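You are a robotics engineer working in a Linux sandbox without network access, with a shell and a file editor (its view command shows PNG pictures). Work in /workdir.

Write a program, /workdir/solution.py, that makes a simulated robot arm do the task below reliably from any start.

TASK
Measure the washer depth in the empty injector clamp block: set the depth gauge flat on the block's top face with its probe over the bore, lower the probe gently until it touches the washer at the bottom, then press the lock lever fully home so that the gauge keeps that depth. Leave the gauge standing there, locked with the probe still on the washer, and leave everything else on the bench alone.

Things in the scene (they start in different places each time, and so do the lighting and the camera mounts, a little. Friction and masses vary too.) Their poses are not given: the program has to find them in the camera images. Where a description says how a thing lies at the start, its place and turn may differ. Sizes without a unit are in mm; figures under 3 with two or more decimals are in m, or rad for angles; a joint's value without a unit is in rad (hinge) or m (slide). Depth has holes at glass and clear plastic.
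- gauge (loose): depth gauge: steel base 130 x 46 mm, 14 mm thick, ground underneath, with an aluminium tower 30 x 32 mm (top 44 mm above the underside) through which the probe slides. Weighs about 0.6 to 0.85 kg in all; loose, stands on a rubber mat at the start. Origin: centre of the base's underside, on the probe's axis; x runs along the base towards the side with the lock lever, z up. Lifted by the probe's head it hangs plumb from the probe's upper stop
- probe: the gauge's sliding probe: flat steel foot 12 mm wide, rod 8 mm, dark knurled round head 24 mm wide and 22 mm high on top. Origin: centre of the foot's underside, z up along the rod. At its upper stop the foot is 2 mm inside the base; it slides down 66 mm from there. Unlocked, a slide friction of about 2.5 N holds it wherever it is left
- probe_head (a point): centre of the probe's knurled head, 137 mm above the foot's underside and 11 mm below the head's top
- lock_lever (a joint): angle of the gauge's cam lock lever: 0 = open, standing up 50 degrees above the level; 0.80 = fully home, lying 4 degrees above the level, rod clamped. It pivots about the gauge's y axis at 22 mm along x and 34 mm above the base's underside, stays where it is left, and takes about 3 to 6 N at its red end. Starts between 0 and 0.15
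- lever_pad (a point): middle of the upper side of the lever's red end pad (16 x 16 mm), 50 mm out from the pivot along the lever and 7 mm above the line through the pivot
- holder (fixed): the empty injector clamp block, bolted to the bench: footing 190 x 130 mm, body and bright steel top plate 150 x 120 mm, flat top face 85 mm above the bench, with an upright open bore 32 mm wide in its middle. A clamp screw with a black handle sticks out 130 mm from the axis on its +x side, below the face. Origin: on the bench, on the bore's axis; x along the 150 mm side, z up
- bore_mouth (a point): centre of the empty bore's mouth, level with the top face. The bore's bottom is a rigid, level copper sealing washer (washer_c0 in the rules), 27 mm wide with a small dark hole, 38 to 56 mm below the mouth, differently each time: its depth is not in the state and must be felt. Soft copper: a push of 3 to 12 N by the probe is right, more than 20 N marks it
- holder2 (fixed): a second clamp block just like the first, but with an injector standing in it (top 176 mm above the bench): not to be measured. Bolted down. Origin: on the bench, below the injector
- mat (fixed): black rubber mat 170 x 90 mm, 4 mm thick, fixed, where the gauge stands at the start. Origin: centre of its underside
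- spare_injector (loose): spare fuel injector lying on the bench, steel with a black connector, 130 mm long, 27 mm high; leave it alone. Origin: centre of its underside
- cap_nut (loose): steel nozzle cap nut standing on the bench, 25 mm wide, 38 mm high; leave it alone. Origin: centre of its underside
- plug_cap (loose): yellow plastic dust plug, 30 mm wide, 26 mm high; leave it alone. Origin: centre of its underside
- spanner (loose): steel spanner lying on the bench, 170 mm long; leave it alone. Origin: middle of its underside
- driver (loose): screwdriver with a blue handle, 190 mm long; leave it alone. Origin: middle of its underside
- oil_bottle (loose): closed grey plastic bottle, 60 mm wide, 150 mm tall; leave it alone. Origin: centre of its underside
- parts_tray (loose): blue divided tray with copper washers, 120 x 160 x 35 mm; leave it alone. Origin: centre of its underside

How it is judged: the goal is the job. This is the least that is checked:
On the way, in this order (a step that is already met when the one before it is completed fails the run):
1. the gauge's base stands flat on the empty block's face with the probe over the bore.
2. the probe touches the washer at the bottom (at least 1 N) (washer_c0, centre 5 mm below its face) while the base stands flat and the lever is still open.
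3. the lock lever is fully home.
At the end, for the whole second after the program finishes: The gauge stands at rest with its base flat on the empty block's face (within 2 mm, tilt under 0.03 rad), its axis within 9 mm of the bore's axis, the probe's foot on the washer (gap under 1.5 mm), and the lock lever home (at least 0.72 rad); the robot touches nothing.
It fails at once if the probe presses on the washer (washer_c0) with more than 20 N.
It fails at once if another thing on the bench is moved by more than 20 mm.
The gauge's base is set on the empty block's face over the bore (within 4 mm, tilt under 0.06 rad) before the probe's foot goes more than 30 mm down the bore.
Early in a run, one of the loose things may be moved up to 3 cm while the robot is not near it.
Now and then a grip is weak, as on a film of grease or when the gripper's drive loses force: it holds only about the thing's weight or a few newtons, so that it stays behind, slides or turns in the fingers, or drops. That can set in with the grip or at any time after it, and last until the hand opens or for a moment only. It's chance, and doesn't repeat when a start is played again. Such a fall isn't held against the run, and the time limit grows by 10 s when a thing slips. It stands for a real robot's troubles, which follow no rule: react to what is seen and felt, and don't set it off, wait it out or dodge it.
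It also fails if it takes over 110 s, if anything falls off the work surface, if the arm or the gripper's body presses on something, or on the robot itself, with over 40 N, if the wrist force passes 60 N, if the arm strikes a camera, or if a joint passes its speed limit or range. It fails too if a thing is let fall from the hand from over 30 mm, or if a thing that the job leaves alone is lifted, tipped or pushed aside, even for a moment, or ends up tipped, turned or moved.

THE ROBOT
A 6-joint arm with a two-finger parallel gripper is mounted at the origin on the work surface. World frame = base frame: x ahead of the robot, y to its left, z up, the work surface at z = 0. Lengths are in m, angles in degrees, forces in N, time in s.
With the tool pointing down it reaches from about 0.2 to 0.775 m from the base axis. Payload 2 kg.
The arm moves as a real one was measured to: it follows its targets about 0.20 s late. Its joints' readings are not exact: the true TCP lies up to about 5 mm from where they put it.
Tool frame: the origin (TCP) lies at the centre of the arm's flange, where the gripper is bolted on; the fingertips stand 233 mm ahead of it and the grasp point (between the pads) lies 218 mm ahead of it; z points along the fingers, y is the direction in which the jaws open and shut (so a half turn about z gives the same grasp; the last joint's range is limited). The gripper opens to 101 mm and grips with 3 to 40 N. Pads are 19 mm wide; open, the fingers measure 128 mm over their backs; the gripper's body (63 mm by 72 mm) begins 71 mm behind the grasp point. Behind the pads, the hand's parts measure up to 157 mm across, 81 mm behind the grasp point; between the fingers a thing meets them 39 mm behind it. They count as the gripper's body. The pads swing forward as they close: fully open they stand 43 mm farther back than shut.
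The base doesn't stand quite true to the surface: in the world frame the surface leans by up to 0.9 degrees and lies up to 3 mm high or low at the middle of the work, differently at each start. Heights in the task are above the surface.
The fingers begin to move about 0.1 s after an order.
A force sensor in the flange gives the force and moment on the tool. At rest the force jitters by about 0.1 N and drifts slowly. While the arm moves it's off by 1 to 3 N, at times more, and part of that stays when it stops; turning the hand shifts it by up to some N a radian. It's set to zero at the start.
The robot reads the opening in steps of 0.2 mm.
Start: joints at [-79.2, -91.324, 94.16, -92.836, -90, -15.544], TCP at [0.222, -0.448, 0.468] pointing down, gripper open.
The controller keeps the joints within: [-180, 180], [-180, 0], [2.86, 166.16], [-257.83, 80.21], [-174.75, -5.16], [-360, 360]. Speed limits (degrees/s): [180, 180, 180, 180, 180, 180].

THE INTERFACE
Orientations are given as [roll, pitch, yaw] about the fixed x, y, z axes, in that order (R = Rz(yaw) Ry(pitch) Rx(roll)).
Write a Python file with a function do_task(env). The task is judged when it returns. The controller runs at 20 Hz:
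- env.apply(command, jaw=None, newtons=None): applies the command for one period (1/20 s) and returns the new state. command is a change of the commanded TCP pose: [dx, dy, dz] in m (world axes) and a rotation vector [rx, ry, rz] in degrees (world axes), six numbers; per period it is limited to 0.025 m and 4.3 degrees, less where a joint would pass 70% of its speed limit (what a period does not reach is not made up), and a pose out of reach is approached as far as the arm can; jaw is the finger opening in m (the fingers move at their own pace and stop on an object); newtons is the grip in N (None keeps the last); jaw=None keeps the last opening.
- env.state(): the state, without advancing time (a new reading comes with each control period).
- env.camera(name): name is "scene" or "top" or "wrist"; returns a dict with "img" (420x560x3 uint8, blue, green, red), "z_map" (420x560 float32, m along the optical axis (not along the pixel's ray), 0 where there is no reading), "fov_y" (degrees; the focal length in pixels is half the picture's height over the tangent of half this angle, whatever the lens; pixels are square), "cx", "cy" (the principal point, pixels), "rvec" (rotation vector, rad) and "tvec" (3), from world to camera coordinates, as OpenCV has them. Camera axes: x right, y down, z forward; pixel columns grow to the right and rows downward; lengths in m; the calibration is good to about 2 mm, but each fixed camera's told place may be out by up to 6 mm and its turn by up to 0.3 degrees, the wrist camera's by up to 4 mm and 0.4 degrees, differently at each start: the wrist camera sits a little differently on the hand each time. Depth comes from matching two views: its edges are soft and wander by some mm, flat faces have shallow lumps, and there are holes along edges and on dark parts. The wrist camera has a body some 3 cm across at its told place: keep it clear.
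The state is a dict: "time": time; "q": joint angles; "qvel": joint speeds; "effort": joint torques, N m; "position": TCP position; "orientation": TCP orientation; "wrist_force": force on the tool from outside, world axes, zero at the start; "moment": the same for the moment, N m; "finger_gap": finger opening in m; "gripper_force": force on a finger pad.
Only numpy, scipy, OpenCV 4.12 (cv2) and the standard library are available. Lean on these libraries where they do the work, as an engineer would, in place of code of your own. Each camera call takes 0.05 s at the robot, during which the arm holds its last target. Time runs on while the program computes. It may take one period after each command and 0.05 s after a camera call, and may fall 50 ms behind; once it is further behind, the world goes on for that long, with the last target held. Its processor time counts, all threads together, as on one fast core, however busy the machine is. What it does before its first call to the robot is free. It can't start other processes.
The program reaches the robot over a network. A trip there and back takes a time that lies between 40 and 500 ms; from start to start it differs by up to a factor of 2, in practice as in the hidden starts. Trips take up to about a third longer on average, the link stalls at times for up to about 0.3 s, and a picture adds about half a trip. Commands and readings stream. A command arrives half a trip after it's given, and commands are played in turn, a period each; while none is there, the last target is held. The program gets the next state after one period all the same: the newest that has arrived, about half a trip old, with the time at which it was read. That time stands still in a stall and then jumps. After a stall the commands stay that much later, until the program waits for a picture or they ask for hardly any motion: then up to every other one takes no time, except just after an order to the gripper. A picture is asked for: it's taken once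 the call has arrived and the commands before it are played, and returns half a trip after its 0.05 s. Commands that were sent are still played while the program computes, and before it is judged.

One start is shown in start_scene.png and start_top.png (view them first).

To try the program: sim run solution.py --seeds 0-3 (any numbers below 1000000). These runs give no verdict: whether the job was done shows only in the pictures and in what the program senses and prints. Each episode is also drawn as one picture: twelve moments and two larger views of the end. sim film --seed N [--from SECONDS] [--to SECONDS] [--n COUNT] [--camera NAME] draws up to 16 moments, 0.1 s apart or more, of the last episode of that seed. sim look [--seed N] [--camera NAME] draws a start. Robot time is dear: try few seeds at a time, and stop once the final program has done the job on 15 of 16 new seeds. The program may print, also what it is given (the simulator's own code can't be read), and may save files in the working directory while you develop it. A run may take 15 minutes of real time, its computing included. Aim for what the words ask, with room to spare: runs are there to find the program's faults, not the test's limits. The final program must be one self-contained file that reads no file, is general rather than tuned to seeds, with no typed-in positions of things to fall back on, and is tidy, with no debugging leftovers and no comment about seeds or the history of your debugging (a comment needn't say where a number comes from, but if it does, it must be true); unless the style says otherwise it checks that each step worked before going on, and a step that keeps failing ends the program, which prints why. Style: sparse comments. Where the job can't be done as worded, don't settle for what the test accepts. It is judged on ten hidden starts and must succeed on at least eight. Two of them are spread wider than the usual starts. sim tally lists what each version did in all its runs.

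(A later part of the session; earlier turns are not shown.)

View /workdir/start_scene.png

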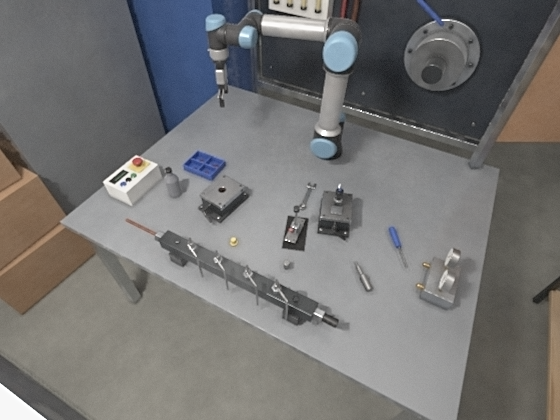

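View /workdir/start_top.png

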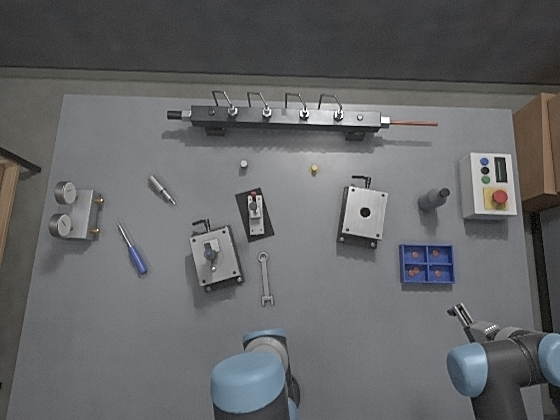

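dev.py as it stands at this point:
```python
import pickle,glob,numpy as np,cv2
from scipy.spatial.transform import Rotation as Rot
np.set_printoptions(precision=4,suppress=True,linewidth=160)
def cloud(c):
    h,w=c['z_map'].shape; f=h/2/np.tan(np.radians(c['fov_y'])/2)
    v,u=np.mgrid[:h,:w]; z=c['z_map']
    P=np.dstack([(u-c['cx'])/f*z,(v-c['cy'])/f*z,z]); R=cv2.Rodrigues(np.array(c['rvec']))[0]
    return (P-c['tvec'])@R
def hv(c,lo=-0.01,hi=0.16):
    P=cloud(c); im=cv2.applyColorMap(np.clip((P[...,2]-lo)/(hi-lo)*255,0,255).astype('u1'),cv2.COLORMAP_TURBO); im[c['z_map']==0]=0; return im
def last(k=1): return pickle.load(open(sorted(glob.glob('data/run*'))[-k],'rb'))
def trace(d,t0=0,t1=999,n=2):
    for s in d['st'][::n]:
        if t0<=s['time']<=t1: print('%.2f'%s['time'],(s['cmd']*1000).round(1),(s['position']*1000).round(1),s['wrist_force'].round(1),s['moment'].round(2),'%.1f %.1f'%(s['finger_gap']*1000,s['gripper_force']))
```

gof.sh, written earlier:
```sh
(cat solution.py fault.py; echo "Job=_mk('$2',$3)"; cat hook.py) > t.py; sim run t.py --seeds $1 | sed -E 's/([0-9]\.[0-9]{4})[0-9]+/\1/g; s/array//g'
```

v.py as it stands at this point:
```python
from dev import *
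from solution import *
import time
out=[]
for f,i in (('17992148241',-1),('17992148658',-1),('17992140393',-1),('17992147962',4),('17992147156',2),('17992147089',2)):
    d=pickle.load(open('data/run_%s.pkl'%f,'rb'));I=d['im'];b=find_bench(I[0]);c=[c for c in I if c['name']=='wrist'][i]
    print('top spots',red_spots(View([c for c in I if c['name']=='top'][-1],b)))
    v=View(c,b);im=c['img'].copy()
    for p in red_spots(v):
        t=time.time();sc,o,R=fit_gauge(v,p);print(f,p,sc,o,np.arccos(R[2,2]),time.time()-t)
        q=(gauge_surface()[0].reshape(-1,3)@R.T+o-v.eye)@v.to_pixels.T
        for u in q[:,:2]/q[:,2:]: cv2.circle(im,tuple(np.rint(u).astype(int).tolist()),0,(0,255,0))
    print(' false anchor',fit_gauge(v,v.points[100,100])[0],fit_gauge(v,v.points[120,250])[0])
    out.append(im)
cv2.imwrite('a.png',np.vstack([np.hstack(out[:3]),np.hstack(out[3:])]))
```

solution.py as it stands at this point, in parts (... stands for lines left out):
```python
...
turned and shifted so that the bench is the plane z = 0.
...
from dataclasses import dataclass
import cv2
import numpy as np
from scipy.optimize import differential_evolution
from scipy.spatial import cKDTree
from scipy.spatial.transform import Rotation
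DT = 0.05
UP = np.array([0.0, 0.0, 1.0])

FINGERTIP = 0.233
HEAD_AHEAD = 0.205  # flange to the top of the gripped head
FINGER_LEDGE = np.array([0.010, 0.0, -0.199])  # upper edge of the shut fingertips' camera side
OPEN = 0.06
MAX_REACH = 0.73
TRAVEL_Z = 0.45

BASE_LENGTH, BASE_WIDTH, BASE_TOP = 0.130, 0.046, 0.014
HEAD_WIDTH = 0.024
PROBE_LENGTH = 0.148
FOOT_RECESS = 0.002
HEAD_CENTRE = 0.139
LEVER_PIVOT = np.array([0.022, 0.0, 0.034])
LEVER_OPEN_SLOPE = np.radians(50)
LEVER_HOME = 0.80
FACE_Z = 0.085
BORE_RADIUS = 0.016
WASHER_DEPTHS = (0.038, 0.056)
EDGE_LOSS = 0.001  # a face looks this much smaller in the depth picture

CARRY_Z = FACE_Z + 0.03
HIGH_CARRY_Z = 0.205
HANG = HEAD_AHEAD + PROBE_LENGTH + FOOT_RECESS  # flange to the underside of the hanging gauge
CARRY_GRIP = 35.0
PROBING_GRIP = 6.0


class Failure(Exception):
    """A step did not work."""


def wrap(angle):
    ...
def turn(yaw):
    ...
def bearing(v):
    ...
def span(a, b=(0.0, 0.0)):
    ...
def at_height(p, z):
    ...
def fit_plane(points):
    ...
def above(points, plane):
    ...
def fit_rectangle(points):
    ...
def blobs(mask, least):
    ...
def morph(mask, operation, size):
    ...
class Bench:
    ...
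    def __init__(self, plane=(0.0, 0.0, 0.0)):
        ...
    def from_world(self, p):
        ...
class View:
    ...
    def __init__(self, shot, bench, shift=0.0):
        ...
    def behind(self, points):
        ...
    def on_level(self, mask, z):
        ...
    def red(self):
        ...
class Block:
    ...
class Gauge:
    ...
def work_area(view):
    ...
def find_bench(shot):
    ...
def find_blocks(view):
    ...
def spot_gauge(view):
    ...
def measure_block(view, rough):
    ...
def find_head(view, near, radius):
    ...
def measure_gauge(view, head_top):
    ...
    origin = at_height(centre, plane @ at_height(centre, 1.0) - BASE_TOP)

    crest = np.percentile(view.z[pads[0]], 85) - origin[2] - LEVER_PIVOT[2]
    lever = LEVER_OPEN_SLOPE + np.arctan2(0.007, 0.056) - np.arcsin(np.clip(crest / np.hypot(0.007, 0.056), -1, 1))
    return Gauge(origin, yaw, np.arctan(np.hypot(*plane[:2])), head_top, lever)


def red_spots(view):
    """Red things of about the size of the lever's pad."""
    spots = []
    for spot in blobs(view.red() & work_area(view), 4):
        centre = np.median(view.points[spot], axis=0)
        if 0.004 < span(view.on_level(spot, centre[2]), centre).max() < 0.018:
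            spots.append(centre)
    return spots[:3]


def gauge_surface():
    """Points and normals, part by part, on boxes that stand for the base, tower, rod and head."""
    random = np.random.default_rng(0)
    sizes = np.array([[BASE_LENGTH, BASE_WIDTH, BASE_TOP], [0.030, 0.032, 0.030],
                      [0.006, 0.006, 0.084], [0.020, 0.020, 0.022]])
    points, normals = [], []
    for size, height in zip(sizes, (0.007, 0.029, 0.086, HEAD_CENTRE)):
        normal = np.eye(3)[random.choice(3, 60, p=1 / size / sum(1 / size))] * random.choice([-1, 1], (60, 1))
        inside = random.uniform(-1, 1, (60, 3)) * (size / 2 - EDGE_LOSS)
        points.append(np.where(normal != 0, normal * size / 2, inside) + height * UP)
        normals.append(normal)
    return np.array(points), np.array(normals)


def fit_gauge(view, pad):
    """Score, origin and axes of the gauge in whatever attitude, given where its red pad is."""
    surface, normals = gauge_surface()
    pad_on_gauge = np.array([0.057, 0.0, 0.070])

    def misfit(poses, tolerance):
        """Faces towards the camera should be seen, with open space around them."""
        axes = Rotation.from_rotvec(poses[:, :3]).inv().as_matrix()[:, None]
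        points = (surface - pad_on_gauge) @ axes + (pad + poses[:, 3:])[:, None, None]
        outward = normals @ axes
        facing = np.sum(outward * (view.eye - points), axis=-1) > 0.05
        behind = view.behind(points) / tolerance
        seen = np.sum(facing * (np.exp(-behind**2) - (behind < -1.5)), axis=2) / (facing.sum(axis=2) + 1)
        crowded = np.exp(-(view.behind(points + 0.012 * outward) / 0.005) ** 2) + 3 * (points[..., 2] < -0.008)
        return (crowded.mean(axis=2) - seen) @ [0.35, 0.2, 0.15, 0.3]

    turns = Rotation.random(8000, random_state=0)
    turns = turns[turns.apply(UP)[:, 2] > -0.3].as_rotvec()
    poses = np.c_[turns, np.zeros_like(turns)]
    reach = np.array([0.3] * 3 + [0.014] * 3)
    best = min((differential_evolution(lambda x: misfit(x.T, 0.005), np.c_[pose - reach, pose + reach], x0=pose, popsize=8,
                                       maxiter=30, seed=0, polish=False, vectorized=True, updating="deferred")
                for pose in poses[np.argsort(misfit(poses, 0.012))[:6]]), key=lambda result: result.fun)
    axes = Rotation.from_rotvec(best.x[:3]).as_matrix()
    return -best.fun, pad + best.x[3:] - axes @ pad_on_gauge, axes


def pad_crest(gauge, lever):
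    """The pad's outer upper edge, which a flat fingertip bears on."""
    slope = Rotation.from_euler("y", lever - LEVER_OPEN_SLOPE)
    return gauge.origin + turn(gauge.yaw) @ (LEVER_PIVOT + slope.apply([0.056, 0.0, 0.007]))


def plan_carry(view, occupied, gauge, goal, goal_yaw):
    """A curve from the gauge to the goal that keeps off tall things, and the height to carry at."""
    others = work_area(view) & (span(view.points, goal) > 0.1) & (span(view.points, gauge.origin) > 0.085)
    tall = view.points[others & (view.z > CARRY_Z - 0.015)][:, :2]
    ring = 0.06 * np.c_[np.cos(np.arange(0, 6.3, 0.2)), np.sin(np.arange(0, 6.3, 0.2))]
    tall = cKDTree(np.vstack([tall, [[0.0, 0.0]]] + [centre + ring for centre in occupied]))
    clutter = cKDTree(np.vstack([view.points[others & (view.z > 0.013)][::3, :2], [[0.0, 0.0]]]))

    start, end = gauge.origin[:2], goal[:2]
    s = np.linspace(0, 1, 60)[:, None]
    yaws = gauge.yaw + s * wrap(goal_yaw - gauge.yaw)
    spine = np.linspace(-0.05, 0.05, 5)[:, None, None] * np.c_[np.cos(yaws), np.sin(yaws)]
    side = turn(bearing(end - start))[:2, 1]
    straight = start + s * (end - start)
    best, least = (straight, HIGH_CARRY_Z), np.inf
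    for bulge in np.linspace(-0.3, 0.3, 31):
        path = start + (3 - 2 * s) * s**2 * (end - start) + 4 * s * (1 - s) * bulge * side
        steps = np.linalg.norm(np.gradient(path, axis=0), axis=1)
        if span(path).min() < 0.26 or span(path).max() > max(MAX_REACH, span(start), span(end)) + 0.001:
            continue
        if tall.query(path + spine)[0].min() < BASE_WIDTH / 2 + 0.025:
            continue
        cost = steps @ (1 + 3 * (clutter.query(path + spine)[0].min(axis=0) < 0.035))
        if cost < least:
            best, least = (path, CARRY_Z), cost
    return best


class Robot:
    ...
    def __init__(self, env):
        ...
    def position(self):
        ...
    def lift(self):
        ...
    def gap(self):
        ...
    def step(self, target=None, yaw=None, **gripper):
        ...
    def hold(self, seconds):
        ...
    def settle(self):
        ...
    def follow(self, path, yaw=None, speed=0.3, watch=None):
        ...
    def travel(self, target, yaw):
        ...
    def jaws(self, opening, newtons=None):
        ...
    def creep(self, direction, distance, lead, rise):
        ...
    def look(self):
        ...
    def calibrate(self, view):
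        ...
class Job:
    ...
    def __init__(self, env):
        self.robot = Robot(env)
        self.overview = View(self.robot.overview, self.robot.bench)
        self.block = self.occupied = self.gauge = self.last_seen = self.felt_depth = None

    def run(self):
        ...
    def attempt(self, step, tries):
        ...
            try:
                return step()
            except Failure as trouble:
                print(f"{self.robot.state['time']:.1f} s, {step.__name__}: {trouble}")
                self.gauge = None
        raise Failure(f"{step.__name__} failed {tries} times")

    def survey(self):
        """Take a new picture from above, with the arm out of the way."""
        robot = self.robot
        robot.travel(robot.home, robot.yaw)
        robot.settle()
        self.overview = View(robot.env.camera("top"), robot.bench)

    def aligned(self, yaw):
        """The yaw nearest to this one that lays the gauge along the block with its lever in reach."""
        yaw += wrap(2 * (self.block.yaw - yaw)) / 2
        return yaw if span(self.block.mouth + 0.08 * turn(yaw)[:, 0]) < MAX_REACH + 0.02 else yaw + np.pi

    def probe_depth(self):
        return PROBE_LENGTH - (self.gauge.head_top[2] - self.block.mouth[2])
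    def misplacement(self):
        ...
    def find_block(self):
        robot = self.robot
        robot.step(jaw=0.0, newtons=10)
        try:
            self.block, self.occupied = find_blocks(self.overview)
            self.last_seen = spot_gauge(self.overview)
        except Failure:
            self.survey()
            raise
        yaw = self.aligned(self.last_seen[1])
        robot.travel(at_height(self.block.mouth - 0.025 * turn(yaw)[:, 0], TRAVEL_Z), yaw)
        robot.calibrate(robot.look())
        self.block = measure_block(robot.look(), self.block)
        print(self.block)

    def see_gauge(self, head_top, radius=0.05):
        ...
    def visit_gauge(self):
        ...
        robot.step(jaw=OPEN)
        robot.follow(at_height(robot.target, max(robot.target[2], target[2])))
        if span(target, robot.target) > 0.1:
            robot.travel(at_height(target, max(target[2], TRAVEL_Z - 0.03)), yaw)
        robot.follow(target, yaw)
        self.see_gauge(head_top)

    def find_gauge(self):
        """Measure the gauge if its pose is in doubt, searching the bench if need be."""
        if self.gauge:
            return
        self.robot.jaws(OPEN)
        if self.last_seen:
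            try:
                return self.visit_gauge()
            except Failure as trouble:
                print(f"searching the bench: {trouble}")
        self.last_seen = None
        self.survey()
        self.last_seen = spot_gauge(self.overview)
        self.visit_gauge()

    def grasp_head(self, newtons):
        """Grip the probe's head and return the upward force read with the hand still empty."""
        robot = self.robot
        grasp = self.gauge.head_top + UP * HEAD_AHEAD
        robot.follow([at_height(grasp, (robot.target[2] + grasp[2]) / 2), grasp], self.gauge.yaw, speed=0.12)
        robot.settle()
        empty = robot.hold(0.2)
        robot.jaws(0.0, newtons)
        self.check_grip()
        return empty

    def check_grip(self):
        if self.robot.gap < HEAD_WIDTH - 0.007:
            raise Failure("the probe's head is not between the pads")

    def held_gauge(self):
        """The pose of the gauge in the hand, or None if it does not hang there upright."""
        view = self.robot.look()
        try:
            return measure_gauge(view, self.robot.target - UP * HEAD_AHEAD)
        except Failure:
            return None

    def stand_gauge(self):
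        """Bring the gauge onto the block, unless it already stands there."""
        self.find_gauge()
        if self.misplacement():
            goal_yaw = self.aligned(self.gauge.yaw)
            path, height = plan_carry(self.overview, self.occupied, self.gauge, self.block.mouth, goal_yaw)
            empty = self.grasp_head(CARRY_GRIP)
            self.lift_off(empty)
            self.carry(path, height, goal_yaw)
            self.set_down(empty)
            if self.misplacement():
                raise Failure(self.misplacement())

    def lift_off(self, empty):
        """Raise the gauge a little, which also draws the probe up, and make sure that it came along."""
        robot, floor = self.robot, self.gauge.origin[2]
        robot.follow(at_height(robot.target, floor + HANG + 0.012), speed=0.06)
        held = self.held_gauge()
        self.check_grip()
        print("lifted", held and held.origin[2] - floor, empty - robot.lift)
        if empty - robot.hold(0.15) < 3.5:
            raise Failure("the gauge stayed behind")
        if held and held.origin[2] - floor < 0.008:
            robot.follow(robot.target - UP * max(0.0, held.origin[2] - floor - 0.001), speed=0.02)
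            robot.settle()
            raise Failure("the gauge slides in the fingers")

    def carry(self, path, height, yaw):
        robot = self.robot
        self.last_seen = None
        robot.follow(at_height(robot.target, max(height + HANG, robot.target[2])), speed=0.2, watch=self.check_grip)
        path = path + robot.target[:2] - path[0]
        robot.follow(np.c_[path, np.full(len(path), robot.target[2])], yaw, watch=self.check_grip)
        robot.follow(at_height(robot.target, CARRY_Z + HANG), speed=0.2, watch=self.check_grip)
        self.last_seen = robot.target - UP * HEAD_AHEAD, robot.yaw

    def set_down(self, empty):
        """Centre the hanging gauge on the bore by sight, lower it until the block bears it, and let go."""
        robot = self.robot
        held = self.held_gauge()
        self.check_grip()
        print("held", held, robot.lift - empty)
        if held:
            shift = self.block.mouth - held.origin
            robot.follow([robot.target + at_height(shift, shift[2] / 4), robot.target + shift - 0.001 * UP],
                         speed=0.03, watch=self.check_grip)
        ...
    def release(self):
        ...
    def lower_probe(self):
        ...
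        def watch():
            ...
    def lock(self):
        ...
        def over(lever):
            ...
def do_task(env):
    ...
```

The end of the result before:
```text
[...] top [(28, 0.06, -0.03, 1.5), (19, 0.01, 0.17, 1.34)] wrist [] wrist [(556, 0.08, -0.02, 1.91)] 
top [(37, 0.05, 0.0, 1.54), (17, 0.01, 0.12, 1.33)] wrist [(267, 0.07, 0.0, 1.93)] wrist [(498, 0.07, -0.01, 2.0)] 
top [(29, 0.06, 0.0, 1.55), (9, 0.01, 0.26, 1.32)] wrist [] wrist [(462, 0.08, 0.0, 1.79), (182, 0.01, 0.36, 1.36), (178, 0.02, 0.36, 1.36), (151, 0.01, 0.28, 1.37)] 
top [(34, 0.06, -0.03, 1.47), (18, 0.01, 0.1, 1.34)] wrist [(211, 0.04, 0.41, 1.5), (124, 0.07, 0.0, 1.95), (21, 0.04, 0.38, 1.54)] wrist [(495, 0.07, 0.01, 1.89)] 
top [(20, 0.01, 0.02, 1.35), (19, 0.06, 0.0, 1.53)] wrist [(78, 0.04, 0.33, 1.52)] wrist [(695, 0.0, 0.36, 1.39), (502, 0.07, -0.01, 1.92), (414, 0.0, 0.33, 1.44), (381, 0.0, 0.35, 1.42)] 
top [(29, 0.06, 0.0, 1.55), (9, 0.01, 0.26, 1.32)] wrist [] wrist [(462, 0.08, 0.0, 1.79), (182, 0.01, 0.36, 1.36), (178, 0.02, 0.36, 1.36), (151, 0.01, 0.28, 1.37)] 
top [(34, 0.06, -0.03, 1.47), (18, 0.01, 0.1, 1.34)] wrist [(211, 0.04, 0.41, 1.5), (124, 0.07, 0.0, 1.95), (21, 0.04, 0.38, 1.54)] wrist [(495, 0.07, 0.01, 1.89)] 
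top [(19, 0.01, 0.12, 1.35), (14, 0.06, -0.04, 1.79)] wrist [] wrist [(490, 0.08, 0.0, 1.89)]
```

```bash
cd /workdir; python3 - <<'E'
s=open('solution.py').read()
def rep(a,b):
    global s
    assert s.count(a)==1,a
    s=s.replace(a,b)
def between(a,b,new):
    global s
    i=s.index(a);j=s.index(b,i);s=s[:i]+new+s[j:]
between("    turns = Rot","    axes = Rotation.from_rotvec(best",'''    # Upright, on either side, or leaning anyhow.
    families = [Rotation.from_euler("xz", [(roll, yaw) for yaw in range(0, 360, 4)], degrees=True)
                for roll in (0, 93, -93)] + [Rotation.random(5000, random_state=0)]
    guesses = []
    for family, count in zip(families, (1, 1, 1, 4)):
        poses = np.c_[family.as_rotvec(), np.zeros((len(family), 3))]
        guesses.extend(poses[np.argsort(misfit(poses, 0.012))[:count]])
    reach = np.array([0.25] * 3 + [0.014] * 3)
    best = min((differential_evolution(lambda x: misfit(x.T, 0.005), np.c_[pose - reach, pose + reach], x0=pose,
                                       popsize=8, maxiter=40, seed=0, polish=False, vectorized=True,
                                       updating="deferred") for pose in guesses), key=lambda result: result.fun)
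''')
rep("points[..., 2] < -0.008","points[..., 2] < -0.012")
rep("[0.057, 0.0, 0.070]","[0.055, 0.0, 0.072]")
between("def red_spots","def gauge_surface",'''def reddest_spot(view, least):
    """Centre of the reddest thing of the lever pad's size whose red-to-green ratio exceeds `least`."""
    best = None
    for spot in blobs(view.red() & work_area(view), 4):
        centre = np.median(view.points[spot], axis=0)
        _, green, red = view.image[spot].mean(axis=0)
        if red > least * green and 0.004 < span(view.on_level(spot, centre[2]), centre).max() < 0.018:
            best, least = centre, red / green
    return best


''')
between("    def find_gauge(self):","    def grasp_head",'''    def find_gauge(self):
        """Measure the gauge if its pose is in doubt, searching for it and righting it if need be."""
        if self.gauge:
            return
        self.robot.jaws(OPEN)
        if self.last_seen:
            try:
                return self.visit_gauge()
            except Failure as trouble:
                print(f"searching for the gauge: {trouble}")
        self.last_seen = None
        view, origin, axes = self.search()
        if axes[2, 2] < np.cos(0.13):
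            return self.pick_up_toppled(view, origin, axes)
        self.last_seen = origin + axes[:, 2] * (PROBE_LENGTH + FOOT_RECESS), bearing(axes[:, 0])
        self.visit_gauge()

    def search(self):
        """Find the gauge in any attitude, first below the hand and then anywhere on the bench."""
        robot = self.robot
        robot.follow(at_height(robot.position, SEARCH_Z))
        view = robot.look()
        pad = reddest_spot(view, 1.58)
        if pad is None:
            pad = reddest_spot(self.survey(), 1.3)
        for _ in range(2):
            if pad is None:
                break
            if span(pad, robot.target) < 0.12:
                score, origin, axes = fit_gauge(view, pad)
                print("fit", score, origin, axes)
                if score > 0.3:
                    return view, origin, axes
            robot.travel(at_height(pad * min(1.0, MAX_REACH / span(pad)), SEARCH_Z), robot.yaw)
            view = robot.look()
            pad = reddest_spot(view, 1.58)
        # Next time, look from the opposite side.
        robot.follow(robot.target, robot.yaw + np.pi)
        raise Failure("the gauge is not to be seen")

    def pick_up_toppled(self, view, origin, axes):
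        """Swing a fallen gauge upright by its head, in a grip that lets it pivot, and put it on the block."""
        robot = self.robot
        head = origin + axes[:, 2] * HEAD_CENTRE
        lean = bearing(axes[:, 2])
        yaw = robot.yaw + wrap(2 * (lean - robot.yaw)) / 2
        # The fingertips reach 8 mm past the head's centre, short of whatever it lies on.
        grasp = head + UP * (FINGERTIP - 0.008)
        x, y, z = ((view.points[view.valid] - head) @ turn(yaw)).T
        if np.count_nonzero((abs(x) < 0.012) & (abs(abs(y) - 0.028) < 0.01) & (z > 0) & (z < 0.12)) > 40:
            raise Failure("there is no room for the fingers beside the fallen gauge's head")
        robot.step(jaw=0.042)
        robot.follow(at_height(grasp, robot.target[2]), yaw)
        robot.follow(grasp + 0.025 * UP)
        robot.settle()
        empty = robot.hold(0.2)

        def watch():
            if robot.lift > empty + 8:
                raise Failure("the fingers met something beside the fallen gauge's head")

        robot.follow(grasp, speed=0.02, watch=watch)
        robot.settle()
        robot.jaws(0.0, PIVOT_GRIP)
        self.check_grip()

        swing = Rotation.align_vectors([UP], [axes[:, 2]])[0]
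        edge = origin + axes @ np.clip(axes.T @ turn(lean)[:, 0] * 0.1 - axes[2] * 0.1, -BASE_HALF, BASE_HALF)
        arc = edge + Rotation.from_rotvec(np.outer(np.linspace(0, 0.75, 12), swing.as_rotvec())).apply(head - edge)
        robot.follow(arc + grasp - head, speed=0.12, watch=self.check_grip)
        self.gauge = Gauge(at_height(robot.target, 0.0), bearing(swing.apply(axes[:, 0])), 0.0, head, 0.0)
        goal_yaw = self.aligned(self.gauge.yaw)
        path, height = plan_carry(self.obstacles, self.occupied, self.gauge, self.block.mouth, goal_yaw)
        robot.follow(at_height(robot.target, height + HANG + 0.01), speed=0.15, watch=self.check_grip)
        robot.step(jaw=0.0, newtons=CARRY_GRIP)
        self.carry(path, height, yaw + goal_yaw - self.gauge.yaw)
        self.set_down(empty)

''')
between("    def survey(self):","    def aligned",'''    def survey(self):
        """A new picture from above, with the arm out of the way."""
        robot = self.robot
        robot.follow(at_height(robot.target, SEARCH_Z))
        robot.travel(at_height(robot.home, SEARCH_Z), robot.yaw)
        robot.settle()
        return View(robot.env.camera("top"), robot.bench)

''')
rep("        except Failure:\n            self.survey()\n            raise\n","""        except Failure:
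            self.overview = self.survey()
            raise
        scene = self.overview.points[work_area(self.overview)]
        self.obstacles = scene[(span(scene, self.last_seen[0]) > 0.085) & (span(scene, self.block.mouth) > 0.1)]
""")
rep("self.block = self.occupied = self.gauge","self.block = self.occupied = self.obstacles = self.gauge")
rep("plan_carry(self.overview,","plan_carry(self.obstacles,")
rep("def plan_carry(view,","def plan_carry(obstacles,")
between("    others = work_area","    ring =","    tall = obstacles[obstacles[:, 2] > CARRY_Z - 0.015, :2]\n")
rep("view.points[others & (view.z > 0.013)][::3, :2]","obstacles[obstacles[:, 2] > 0.013][::3, :2]")
rep("TRAVEL_Z = 0.45\n","TRAVEL_Z = 0.45\nSEARCH_Z = 0.51\n")
rep("PROBING_GRIP = 6.0\n","PIVOT_GRIP = 11.0\nPROBING_GRIP = 6.0\n")
rep("HEAD_WIDTH = 0.024\n","BASE_HALF = np.array([BASE_LENGTH, BASE_WIDTH, 0.0]) / 2\nHEAD_WIDTH = 0.024\n")
rep("origin + axes @ np.clip(axes.T @ turn(lean)[:, 0] * 0.1 - axes[2] * 0.1, -BASE_HALF, BASE_HALF)","origin - axes @ (BASE_HALF * np.clip(axes[2] / 0.2, -1, 1))")
open('solution.py','w').write(s)
E
sed -i 's/for p in red_spots(v)/for p in [reddest_spot(v,1.58)]/; s/red_spots(View(\[c for c in I if c\[.name.\]==.top.\]\[-1\],b))/reddest_spot(View([c for c in I if c["name"]=="top"][-1],b),1.3)/; /false anchor/d' v.py; python3 v.py
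```

```text
top spots [0.5985 0.0012 0.0101]
17992148241 [0.5973 0.0051 0.0186] 0.4696078078073032 [0.5248 0.0604 0.0196] 1.6285317181061925 0.5619592666625977
top spots [0.5437 0.11   0.1446]
17992148658 [0.546  0.1087 0.1631] 0.5311337959624483 [0.4905 0.1055 0.0858] 0.022805259779698495 0.6193888187408447
top spots None
17992140393 [ 0.6241 -0.2283  0.1709] 0.6517951266412814 [ 0.5861 -0.1705  0.1093] 0.43480456316855554 0.5631978511810303
top spots [0.445  0.0842 0.0529]
17992147962 [0.4392 0.0768 0.0768] 0.4911868398025944 [0.3792 0.0774 0.0055] 0.037524703286890004 0.5756886005401611
top spots [ 0.5689 -0.0694  0.0571]
17992147156 [ 0.5642 -0.0678  0.0744] 0.5444697047756203 [ 0.5115 -0.0524 -0.0017] 0.033859690929316275 0.5623462200164795
top spots [0.5924 0.1248 0.0534]
17992147089 [0.5883 0.1252 0.0721] 0.5249119751525632 [ 0.5387  0.1446 -0.0017] 0.023212486724062766 0.6641519069671631
```

```bash
cd /workdir; sh gof.sh 10 carry 0.07; sh gof.sh 7 grasp 3
```

```text
seed 10: ran (36.08 s, 2.3 s of it while the program computed)
  peaks (forces smoothed over 0.04 s; joint_speed as a share of its limit): {'wrist_N': 7.68, 'joint_speed': 0.41}
  printed:
    cal [   7.6544    2.2373 -201.2126]
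    Block(mouth=([0.5113, 0.1639, 0.0807]), yaw=0.1541, depths=(0.0386, 0.0461))
    8.2 Gauge(origin=([ 0.5131, -0.0584,  0.0008]), yaw=-0.2238, tilt=0.0058, head_top=([ 0.5144, -0.0591,  0.1502]), lever=0.0736)
    lifted 0.0114 7.3417
    INJECT 14.975
    16.3 s, stand_gauge: the probe's head is not between the pads
    searching for the gauge: the probe's head is not in sight
    fit 0.2940 [0.51   0.0528 0.0209] [[ 0.9809  0.1165  0.1555]
     [ 0.1614 -0.043  -0.986 ]
     [-0.1082  0.9923 -0.061 ]]
    29.4 s, stand_gauge: the gauge is not to be seen
    fit 0.4137 [0.5004 0.0501 0.022 ] [[ 0.9573  0.0317  0.2873]
     [ 0.2884 -0.1684 -0.9426]
     [ 0.0185  0.9852 -0.1704]]
    30.3 s, stand_gauge: there is no room for the fingers beside the fallen gauge's head
    fit 0.4510 [0.4985 0.0525 0.0222] [[ 0.9475  0.0087  0.3197]
     [ 0.3166 -0.1667 -0.9338]
     [ 0.0451  0.986  -0.1607]]
    32.0 s, stand_gauge: there is no room for the fingers beside the fallen gauge's head
    fit 0.4248 [0.501  0.0499 0.0219] [[ 0.9581 -0.0148  0.2859]
     [ 0.2787 -0.1795 -0.9434]
     [ 0.0653  0.9836 -0.1679]]
    33.6 s, stand_gauge: there is no room for the fingers beside the fallen gauge's head
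    giving up: stand_gauge failed 5 times
    data/run_17992151440.pkl
seed 10 drawn, picture: /workdir/pics/film_22_10.png
1 run
seed 7: ran (58.16 s, 0.77 s of it while the program computed)
  peaks (forces smoothed over 0.04 s; joint_speed as a share of its limit): {'wrist_N': 9.43, 'joint_speed': 0.28}
  printed:
    cal [  10.0543    0.8381 -198.4077]
    Block(mouth=([0.4925, 0.0781, 0.0862]), yaw=3.0301, depths=(0.0436, 0.0511))
    8.0 Gauge(origin=([0.5998, 0.2456, 0.0048]), yaw=0.4522, tilt=0.0067, head_top=([0.6014, 0.2473, 0.1544]), lever=0.0745)
    INJECT
    lifted 0.0112 8.9921
    15.4 s, stand_gauge: the probe's head is not between the pads
    fit 0.5595 [0.4817 0.1257 0.0851] [[ 0.9599 -0.2763  0.0466]
     [ 0.276   0.9611  0.0121]
     [-0.0481  0.0012  0.9988]]
    20.6 Gauge(origin=([0.4834, 0.1243, 0.0864]), yaw=0.2814, tilt=0.0043, head_top=([0.4869, 0.1272, 0.2348]), lever=0.0802)
    lifted 0.0116 8.2936
    held Gauge(origin=([0.4927, 0.081 , 0.1145]), yaw=-0.1145, tilt=0.0149, head_top=([0.496, 0.081, 0.265]), lever=0.0825) -8.2735
    31.3 Gauge(origin=([0.4936, 0.0778, 0.0863]), yaw=-0.1268, tilt=0.0079, head_top=([0.4956, 0.0787, 0.2355]), lever=0.0694)
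    washer touched with 6.1 N 1.4431 0.0464
    41.7 Gauge(origin=([0.4946, 0.0784, 0.0861]), yaw=-0.1339, tilt=0.0094, head_top=([0.4957, 0.0792, 0.1876]), lever=0.0641)
    home 2.4232 [ 0.      0.     -0.0013]
    56.2 Gauge(origin=([0.494 , 0.0787, 0.0863]), yaw=-0.1269, tilt=0.0052, head_top=([0.4956, 0.0787, 0.1878]), lever=0.8224)
    locked at a washer depth of 46.4 mm
    data/run_17992151933.pkl
seed 7 drawn, picture: /workdir/pics/film_23_7.png
1 run
```

```bash
cd /workdir; cat > v.py <<'E'
from dev import *
from solution import *
import sys
d=pickle.load(open('data/run_%s.pkl'%sys.argv[1],'rb'));I=d['im'];b=find_bench(I[0]);out=[]
for c in I[5:]:
    v=View(c,b);im=c['img'].copy();p=reddest_spot(v,1.58 if c['name']=='wrist' else 1.3);print(c['name'],c['s']['time'],c['s']['position'],p,reddest_spot(v,1.3))
    if p is not None and c['name']=='wrist':
        sc,o,R=fit_gauge(v,p);print(sc,o)
        q=(gauge_surface()[0].reshape(-1,3)@R.T+o-v.eye)@v.to_pixels.T
        for u in q[:,:2]/q[:,2:]: cv2.circle(im,tuple(np.rint(u).astype(int).tolist()),0,(0,255,0))
    out.append(im)
out+=[hv(c,-0.01,0.06)]+[im*0]*8
cv2.imwrite('a.png',np.vstack([np.hstack(out[:4]),np.hstack(out[4:8])]))
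E
python3 v.py 17992151440
```

View /workdir/a.png

```text
wrist 16.825 [0.5176 0.1586 0.4783] [ 0.5769 -0.0037  0.0175] [ 0.5769 -0.0037  0.0175]
0.27588954679133365 [0.5095 0.0566 0.0185]
wrist 19.875 [0.5183 0.158  0.5413] [ 0.577  -0.0043  0.0177] [ 0.577  -0.0043  0.0177]
0.2949110620174241 [0.5089 0.0572 0.0182]
wrist 21.4417 [0.5181 0.1583 0.5183] [ 0.5771 -0.0036  0.0172] [ 0.5771 -0.0036  0.0172]
0.271813428053693 [0.5083 0.0572 0.0176]
wrist 23.7583 [ 0.5853 -0.0104  0.5159] [ 0.5749 -0.005   0.02  ] [ 0.5749 -0.005   0.02  ]
0.3130746658847111 [0.5076 0.0553 0.0183]
wrist 25.6 [ 0.583  -0.0118  0.5159] [ 0.5745 -0.0051  0.0195] [ 0.5745 -0.0051  0.0195]
0.3609267103103053 [0.507  0.055  0.0185]
wrist 30.7667 [ 0.583  -0.0118  0.5159] [ 0.5797 -0.0126  0.0201] [ 0.5797 -0.0126  0.0201]
0.4115428285111333 [0.517  0.0487 0.0171]
wrist 32.4333 [ 0.5831 -0.0118  0.5159] [ 0.5797 -0.0129  0.0195] [ 0.5797 -0.0129  0.0195]
0.41015040000868214 [0.5112 0.0481 0.0177]
wrist 34.1 [ 0.583  -0.0118  0.5159] [ 0.58   -0.0129  0.0189] [ 0.58   -0.0129  0.0189]
0.40989341360114756 [0.5138 0.0486 0.0171]
```

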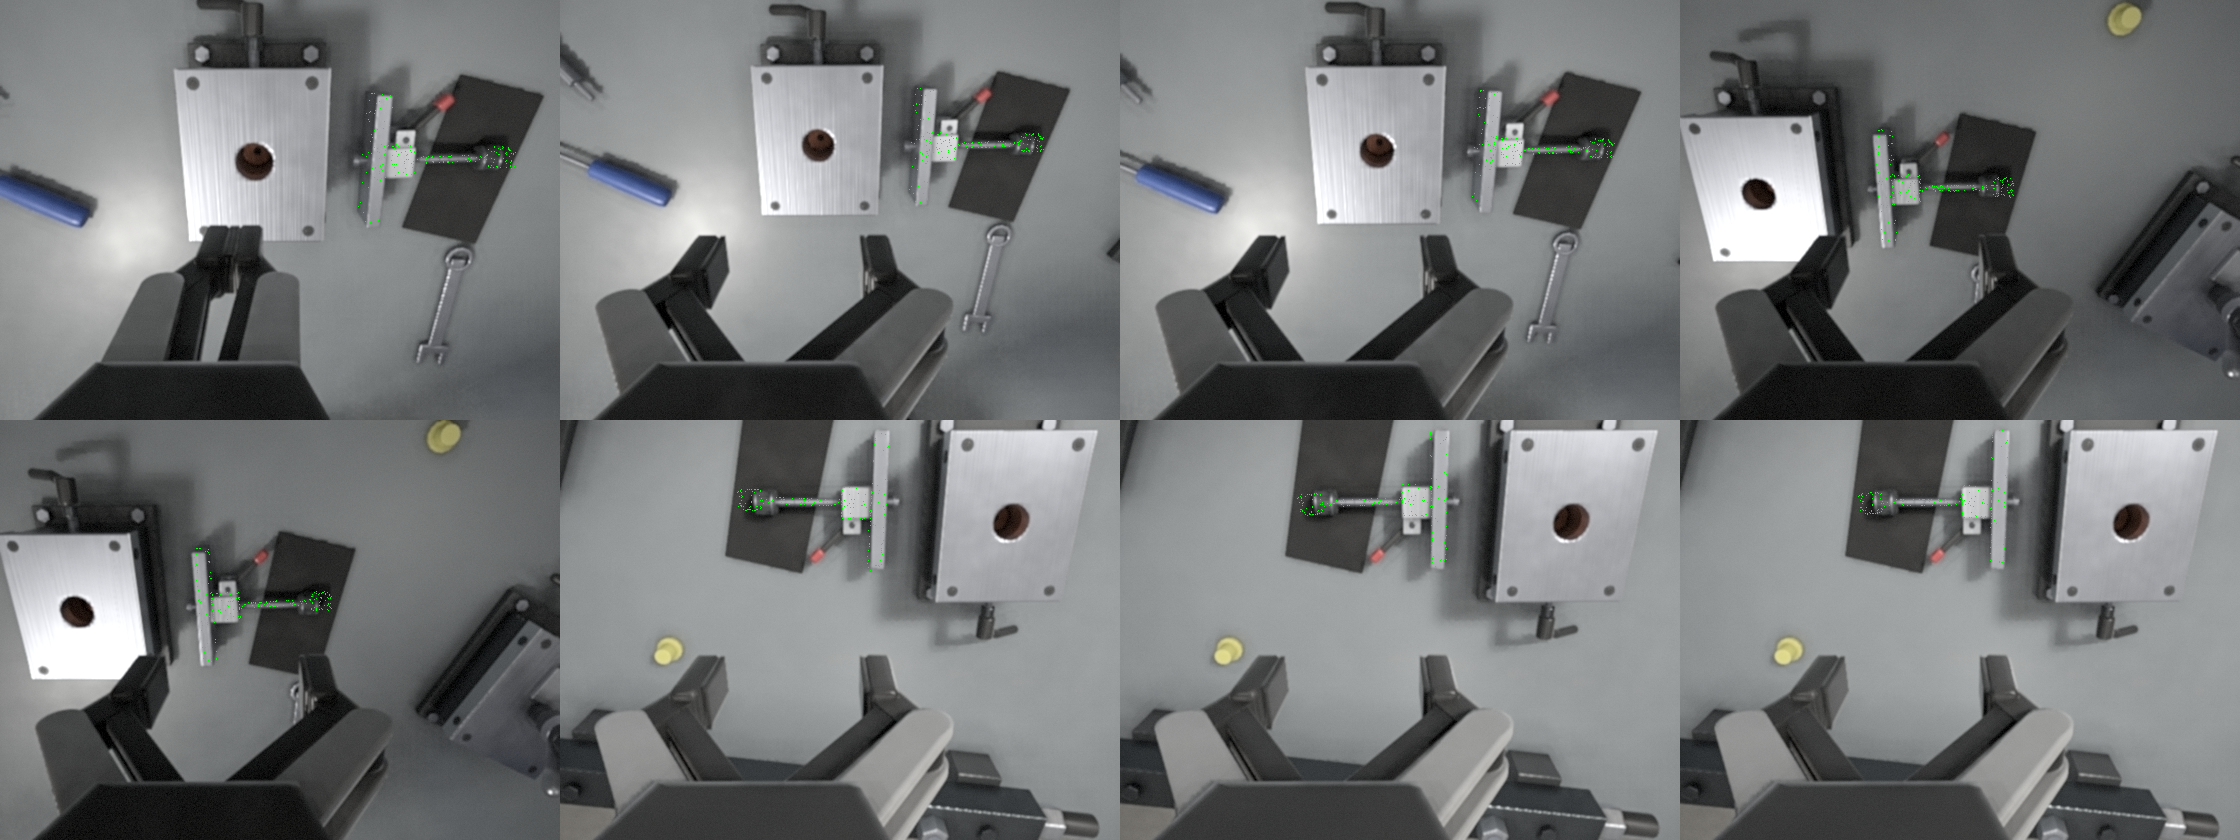

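```bash
cd /workdir; python3 - <<'E'
s=open('solution.py').read()
def rep(a,b):
    global s
    assert s.count(a)==1,a
    s=s.replace(a,b)
def between(a,b,new):
    global s
    i=s.index(a);j=s.index(b,i);s=s[:i]+new+s[j:]
rep("Score, origin and axes of the gauge in whatever attitude, given where its red pad is.","Score, origin, axes and head centre of the gauge in whatever attitude, given where its red pad is.")
rep('''"""Faces towards the camera should be seen, with open space around them."""''','''"""Faces towards the camera should be seen, with open space around them.

        A pose is a rotation vector, the pad's offset from where it was seen, and the probe's slide.
        """''')
rep("        points = (surface - pad_on_gauge) @ axes + (pad + poses[:, 3:])[:, None, None]\n","""        slide = np.einsum("n,p,k->npk", poses[:, 6], [0, 0, 1, 1], UP)[:, :, None]
        points = (surface - slide - pad_on_gauge) @ axes + (pad + poses[:, 3:6])[:, None, None]
""")
between("        poses = np.c_[family","def pad_crest",'''        poses = np.c_[family.as_rotvec(), np.zeros((len(family), 3)), np.full(len(family), 0.005)]
        guesses.extend(poses[np.argsort(misfit(poses, 0.012))[:count]])

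    def refine(pose):
        reach = np.array([0.25] * 3 + [0.014] * 3)
        bounds = np.vstack([np.c_[pose[:6] - reach, pose[:6] + reach], [0.0, PROBE_TRAVEL]])
        return differential_evolution(lambda x: misfit(x.T, 0.005), bounds, x0=pose, popsize=8, maxiter=45, seed=0,
                                      polish=False, vectorized=True, updating="deferred")

    best = min(map(refine, guesses), key=lambda result: result.fun)
    axes = Rotation.from_rotvec(best.x[:3]).as_matrix()
    origin = pad + best.x[3:6] - axes @ pad_on_gauge
    return -best.fun, origin, axes, origin + axes[:, 2] * (HEAD_CENTRE - best.x[6])


''')
rep("HEAD_CENTRE = 0.139\n","HEAD_CENTRE = 0.139\nPROBE_TRAVEL = 0.066\n")
rep("view, origin, axes = self.search()","view, origin, axes, head = self.search()")
rep("return self.pick_up_toppled(view, origin, axes)","return self.pick_up_toppled(view, origin, axes, head)")
rep("origin + axes[:, 2] * (PROBE_LENGTH + FOOT_RECESS), bearing","head + UP * 0.011, bearing")
rep("score, origin, axes = fit_gauge(view, pad)\n                print(\"fit\", score, origin, axes)","score, *pose = fit_gauge(view, pad)\n                print(\"fit\", score, pose)")
rep("return view, origin, axes\n","return view, *pose\n")
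rep("def pick_up_toppled(self, view, origin, axes):","def pick_up_toppled(self, view, origin, axes, head):")
rep("        head = origin + axes[:, 2] * HEAD_CENTRE\n","")
open('solution.py','w').write(s)
E
sed -i 's/sc,o,R=fit_gauge(v,p);print(sc,o)/sc,o,R,h=fit_gauge(v,p);print("     ",sc,o,h,np.linalg.norm(h-o))/' v.py;  python3 v.py 17992151440;python3 v.py 17992151933 | head -8; sh gof.sh 10 carry 0.07
```

```text
wrist 16.825 [0.5176 0.1586 0.4783] [ 0.5769 -0.0037  0.0175] [ 0.5769 -0.0037  0.0175]
      0.5868464399725328 [0.5093 0.0565 0.019 ] [ 0.531  -0.064   0.0117] 0.12261061684630602
wrist 19.875 [0.5183 0.158  0.5413] [ 0.577  -0.0043  0.0177] [ 0.577  -0.0043  0.0177]
      0.5471349939879776 [0.5094 0.0572 0.0179] [ 0.5314 -0.0638  0.0115] 0.1231558962448472
wrist 21.4417 [0.5181 0.1583 0.5183] [ 0.5771 -0.0036  0.0172] [ 0.5771 -0.0036  0.0172]
      0.5746547212921294 [0.51   0.0573 0.018 ] [ 0.5301 -0.0632  0.012 ] 0.12236355480359062
wrist 23.7583 [ 0.5853 -0.0104  0.5159] [ 0.5749 -0.005   0.02  ] [ 0.5749 -0.005   0.02  ]
      0.6134417198892201 [0.5048 0.0534 0.019 ] [ 0.53   -0.0665  0.0101] 0.12277412766903853
wrist 25.6 [ 0.583  -0.0118  0.5159] [ 0.5745 -0.0051  0.0195] [ 0.5745 -0.0051  0.0195]
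      0.5699839932409991 [0.5059 0.0549 0.0184] [ 0.5293 -0.0642  0.0088] 0.1217373324157907
wrist 30.7667 [ 0.583  -0.0118  0.5159] [ 0.5797 -0.0126  0.0201] [ 0.5797 -0.0126  0.0201]
      0.6990476600902693 [0.5119 0.0482 0.0171] [ 0.5346 -0.0735  0.0112] 0.1239029693354315
wrist 32.4333 [ 0.5831 -0.0118  0.5159] [ 0.5797 -0.0129  0.0195] [ 0.5797 -0.0129  0.0195]
      0.728131878739949 [0.5149 0.0485 0.0171] [ 0.5335 -0.0736  0.0125] 0.1235596654266675
wrist 34.1 [ 0.583  -0.0118  0.5159] [ 0.58   -0.0129  0.0189] [ 0.58   -0.0129  0.0189]
      0.6919043630436392 [0.5156 0.0476 0.0165] [ 0.5339 -0.0743  0.0119] 0.12336187668453767
wrist 18.275 [0.4889 0.074  0.5116] [0.5358 0.1395 0.162 ] [0.5358 0.1395 0.162 ]
      0.582172667666244 [0.4812 0.1264 0.0869] [0.4882 0.1278 0.2237] 0.13701148315356834
wrist 21.1083 [0.4835 0.1218 0.505 ] [0.5372 0.1407 0.1626] [0.5372 0.1407 0.1626]
      0.5643763256373022 [0.4826 0.1255 0.0874] [0.4851 0.1284 0.2241] 0.13681472983321608
wrist 25.4667 [0.4822 0.1221 0.4548] [0.537  0.1414 0.1753] [0.537  0.1414 0.1753]
      0.6107694658327105 [0.482  0.13   0.0992] [0.4854 0.1273 0.2365] 0.1373388529287915
wrist 27.8167 [0.4912 0.0756 0.471 ] [0.5477 0.0749 0.1911] [0.5477 0.0749 0.1911]
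      0.6005505166178078 [0.4923 0.0828 0.1145] [0.4948 0.0815 0.253 ] 0.13853543512204028
seed 10: ran (69.96 s, 0.92 s of it while the program computed)
  peaks (forces smoothed over 0.04 s; joint_speed as a share of its limit): {'wrist_N': 9.27, 'joint_speed': 0.4}
  printed:
    cal [   7.6544    2.2373 -201.2126]
    Block(mouth=([0.5113, 0.1639, 0.0807]), yaw=0.1541, depths=(0.0386, 0.0461))
    8.2 Gauge(origin=([ 0.5131, -0.0584,  0.0008]), yaw=-0.2238, tilt=0.0058, head_top=([ 0.5144, -0.0591,  0.1502]), lever=0.0736)
    lifted 0.0114 7.0463
    INJECT 14.975
    16.3 s, stand_gauge: the probe's head is not between the pads
    searching for the gauge: the probe's head is not in sight
    fit 0.5722 [([0.5093, 0.0548, 0.0199]), ([[ 0.9794,  0.0862,  0.1824],
           [ 0.1877, -0.0579, -0.9805],
           [-0.074 ,  0.9946, -0.0729]]), ([ 0.5319, -0.0667,  0.0108])]
    held Gauge(origin=([0.5125, 0.1559, 0.1034]), yaw=0.2031, tilt=0.0284, head_top=([0.5113, 0.1639, 0.265 ]), lever=0.1076) -7.0979
    41.9 Gauge(origin=([0.5128, 0.1647, 0.0808]), yaw=0.2042, tilt=0.0082, head_top=([0.512 , 0.1643, 0.2299]), lever=0.0990)
    washer touched with 6.3 N 1.3991 0.0408
    54.1 Gauge(origin=([0.5125, 0.166 , 0.0806]), yaw=0.2235, tilt=0.0086, head_top=([0.5133, 0.1662, 0.1871]), lever=0.0877)
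    home 2.5108 [ 0.     -0.     -0.0012]
    68.0 Gauge(origin=([0.5123, 0.1657, 0.0808]), yaw=0.2255, tilt=0.0071, head_top=([0.5137, 0.1656, 0.1872]), lever=0.8063)
    locked at a washer depth of 41.6 mm
    data/run_17992153081.pkl
seed 10 drawn, picture: /workdir/pics/film_24_10.png
1 run
```

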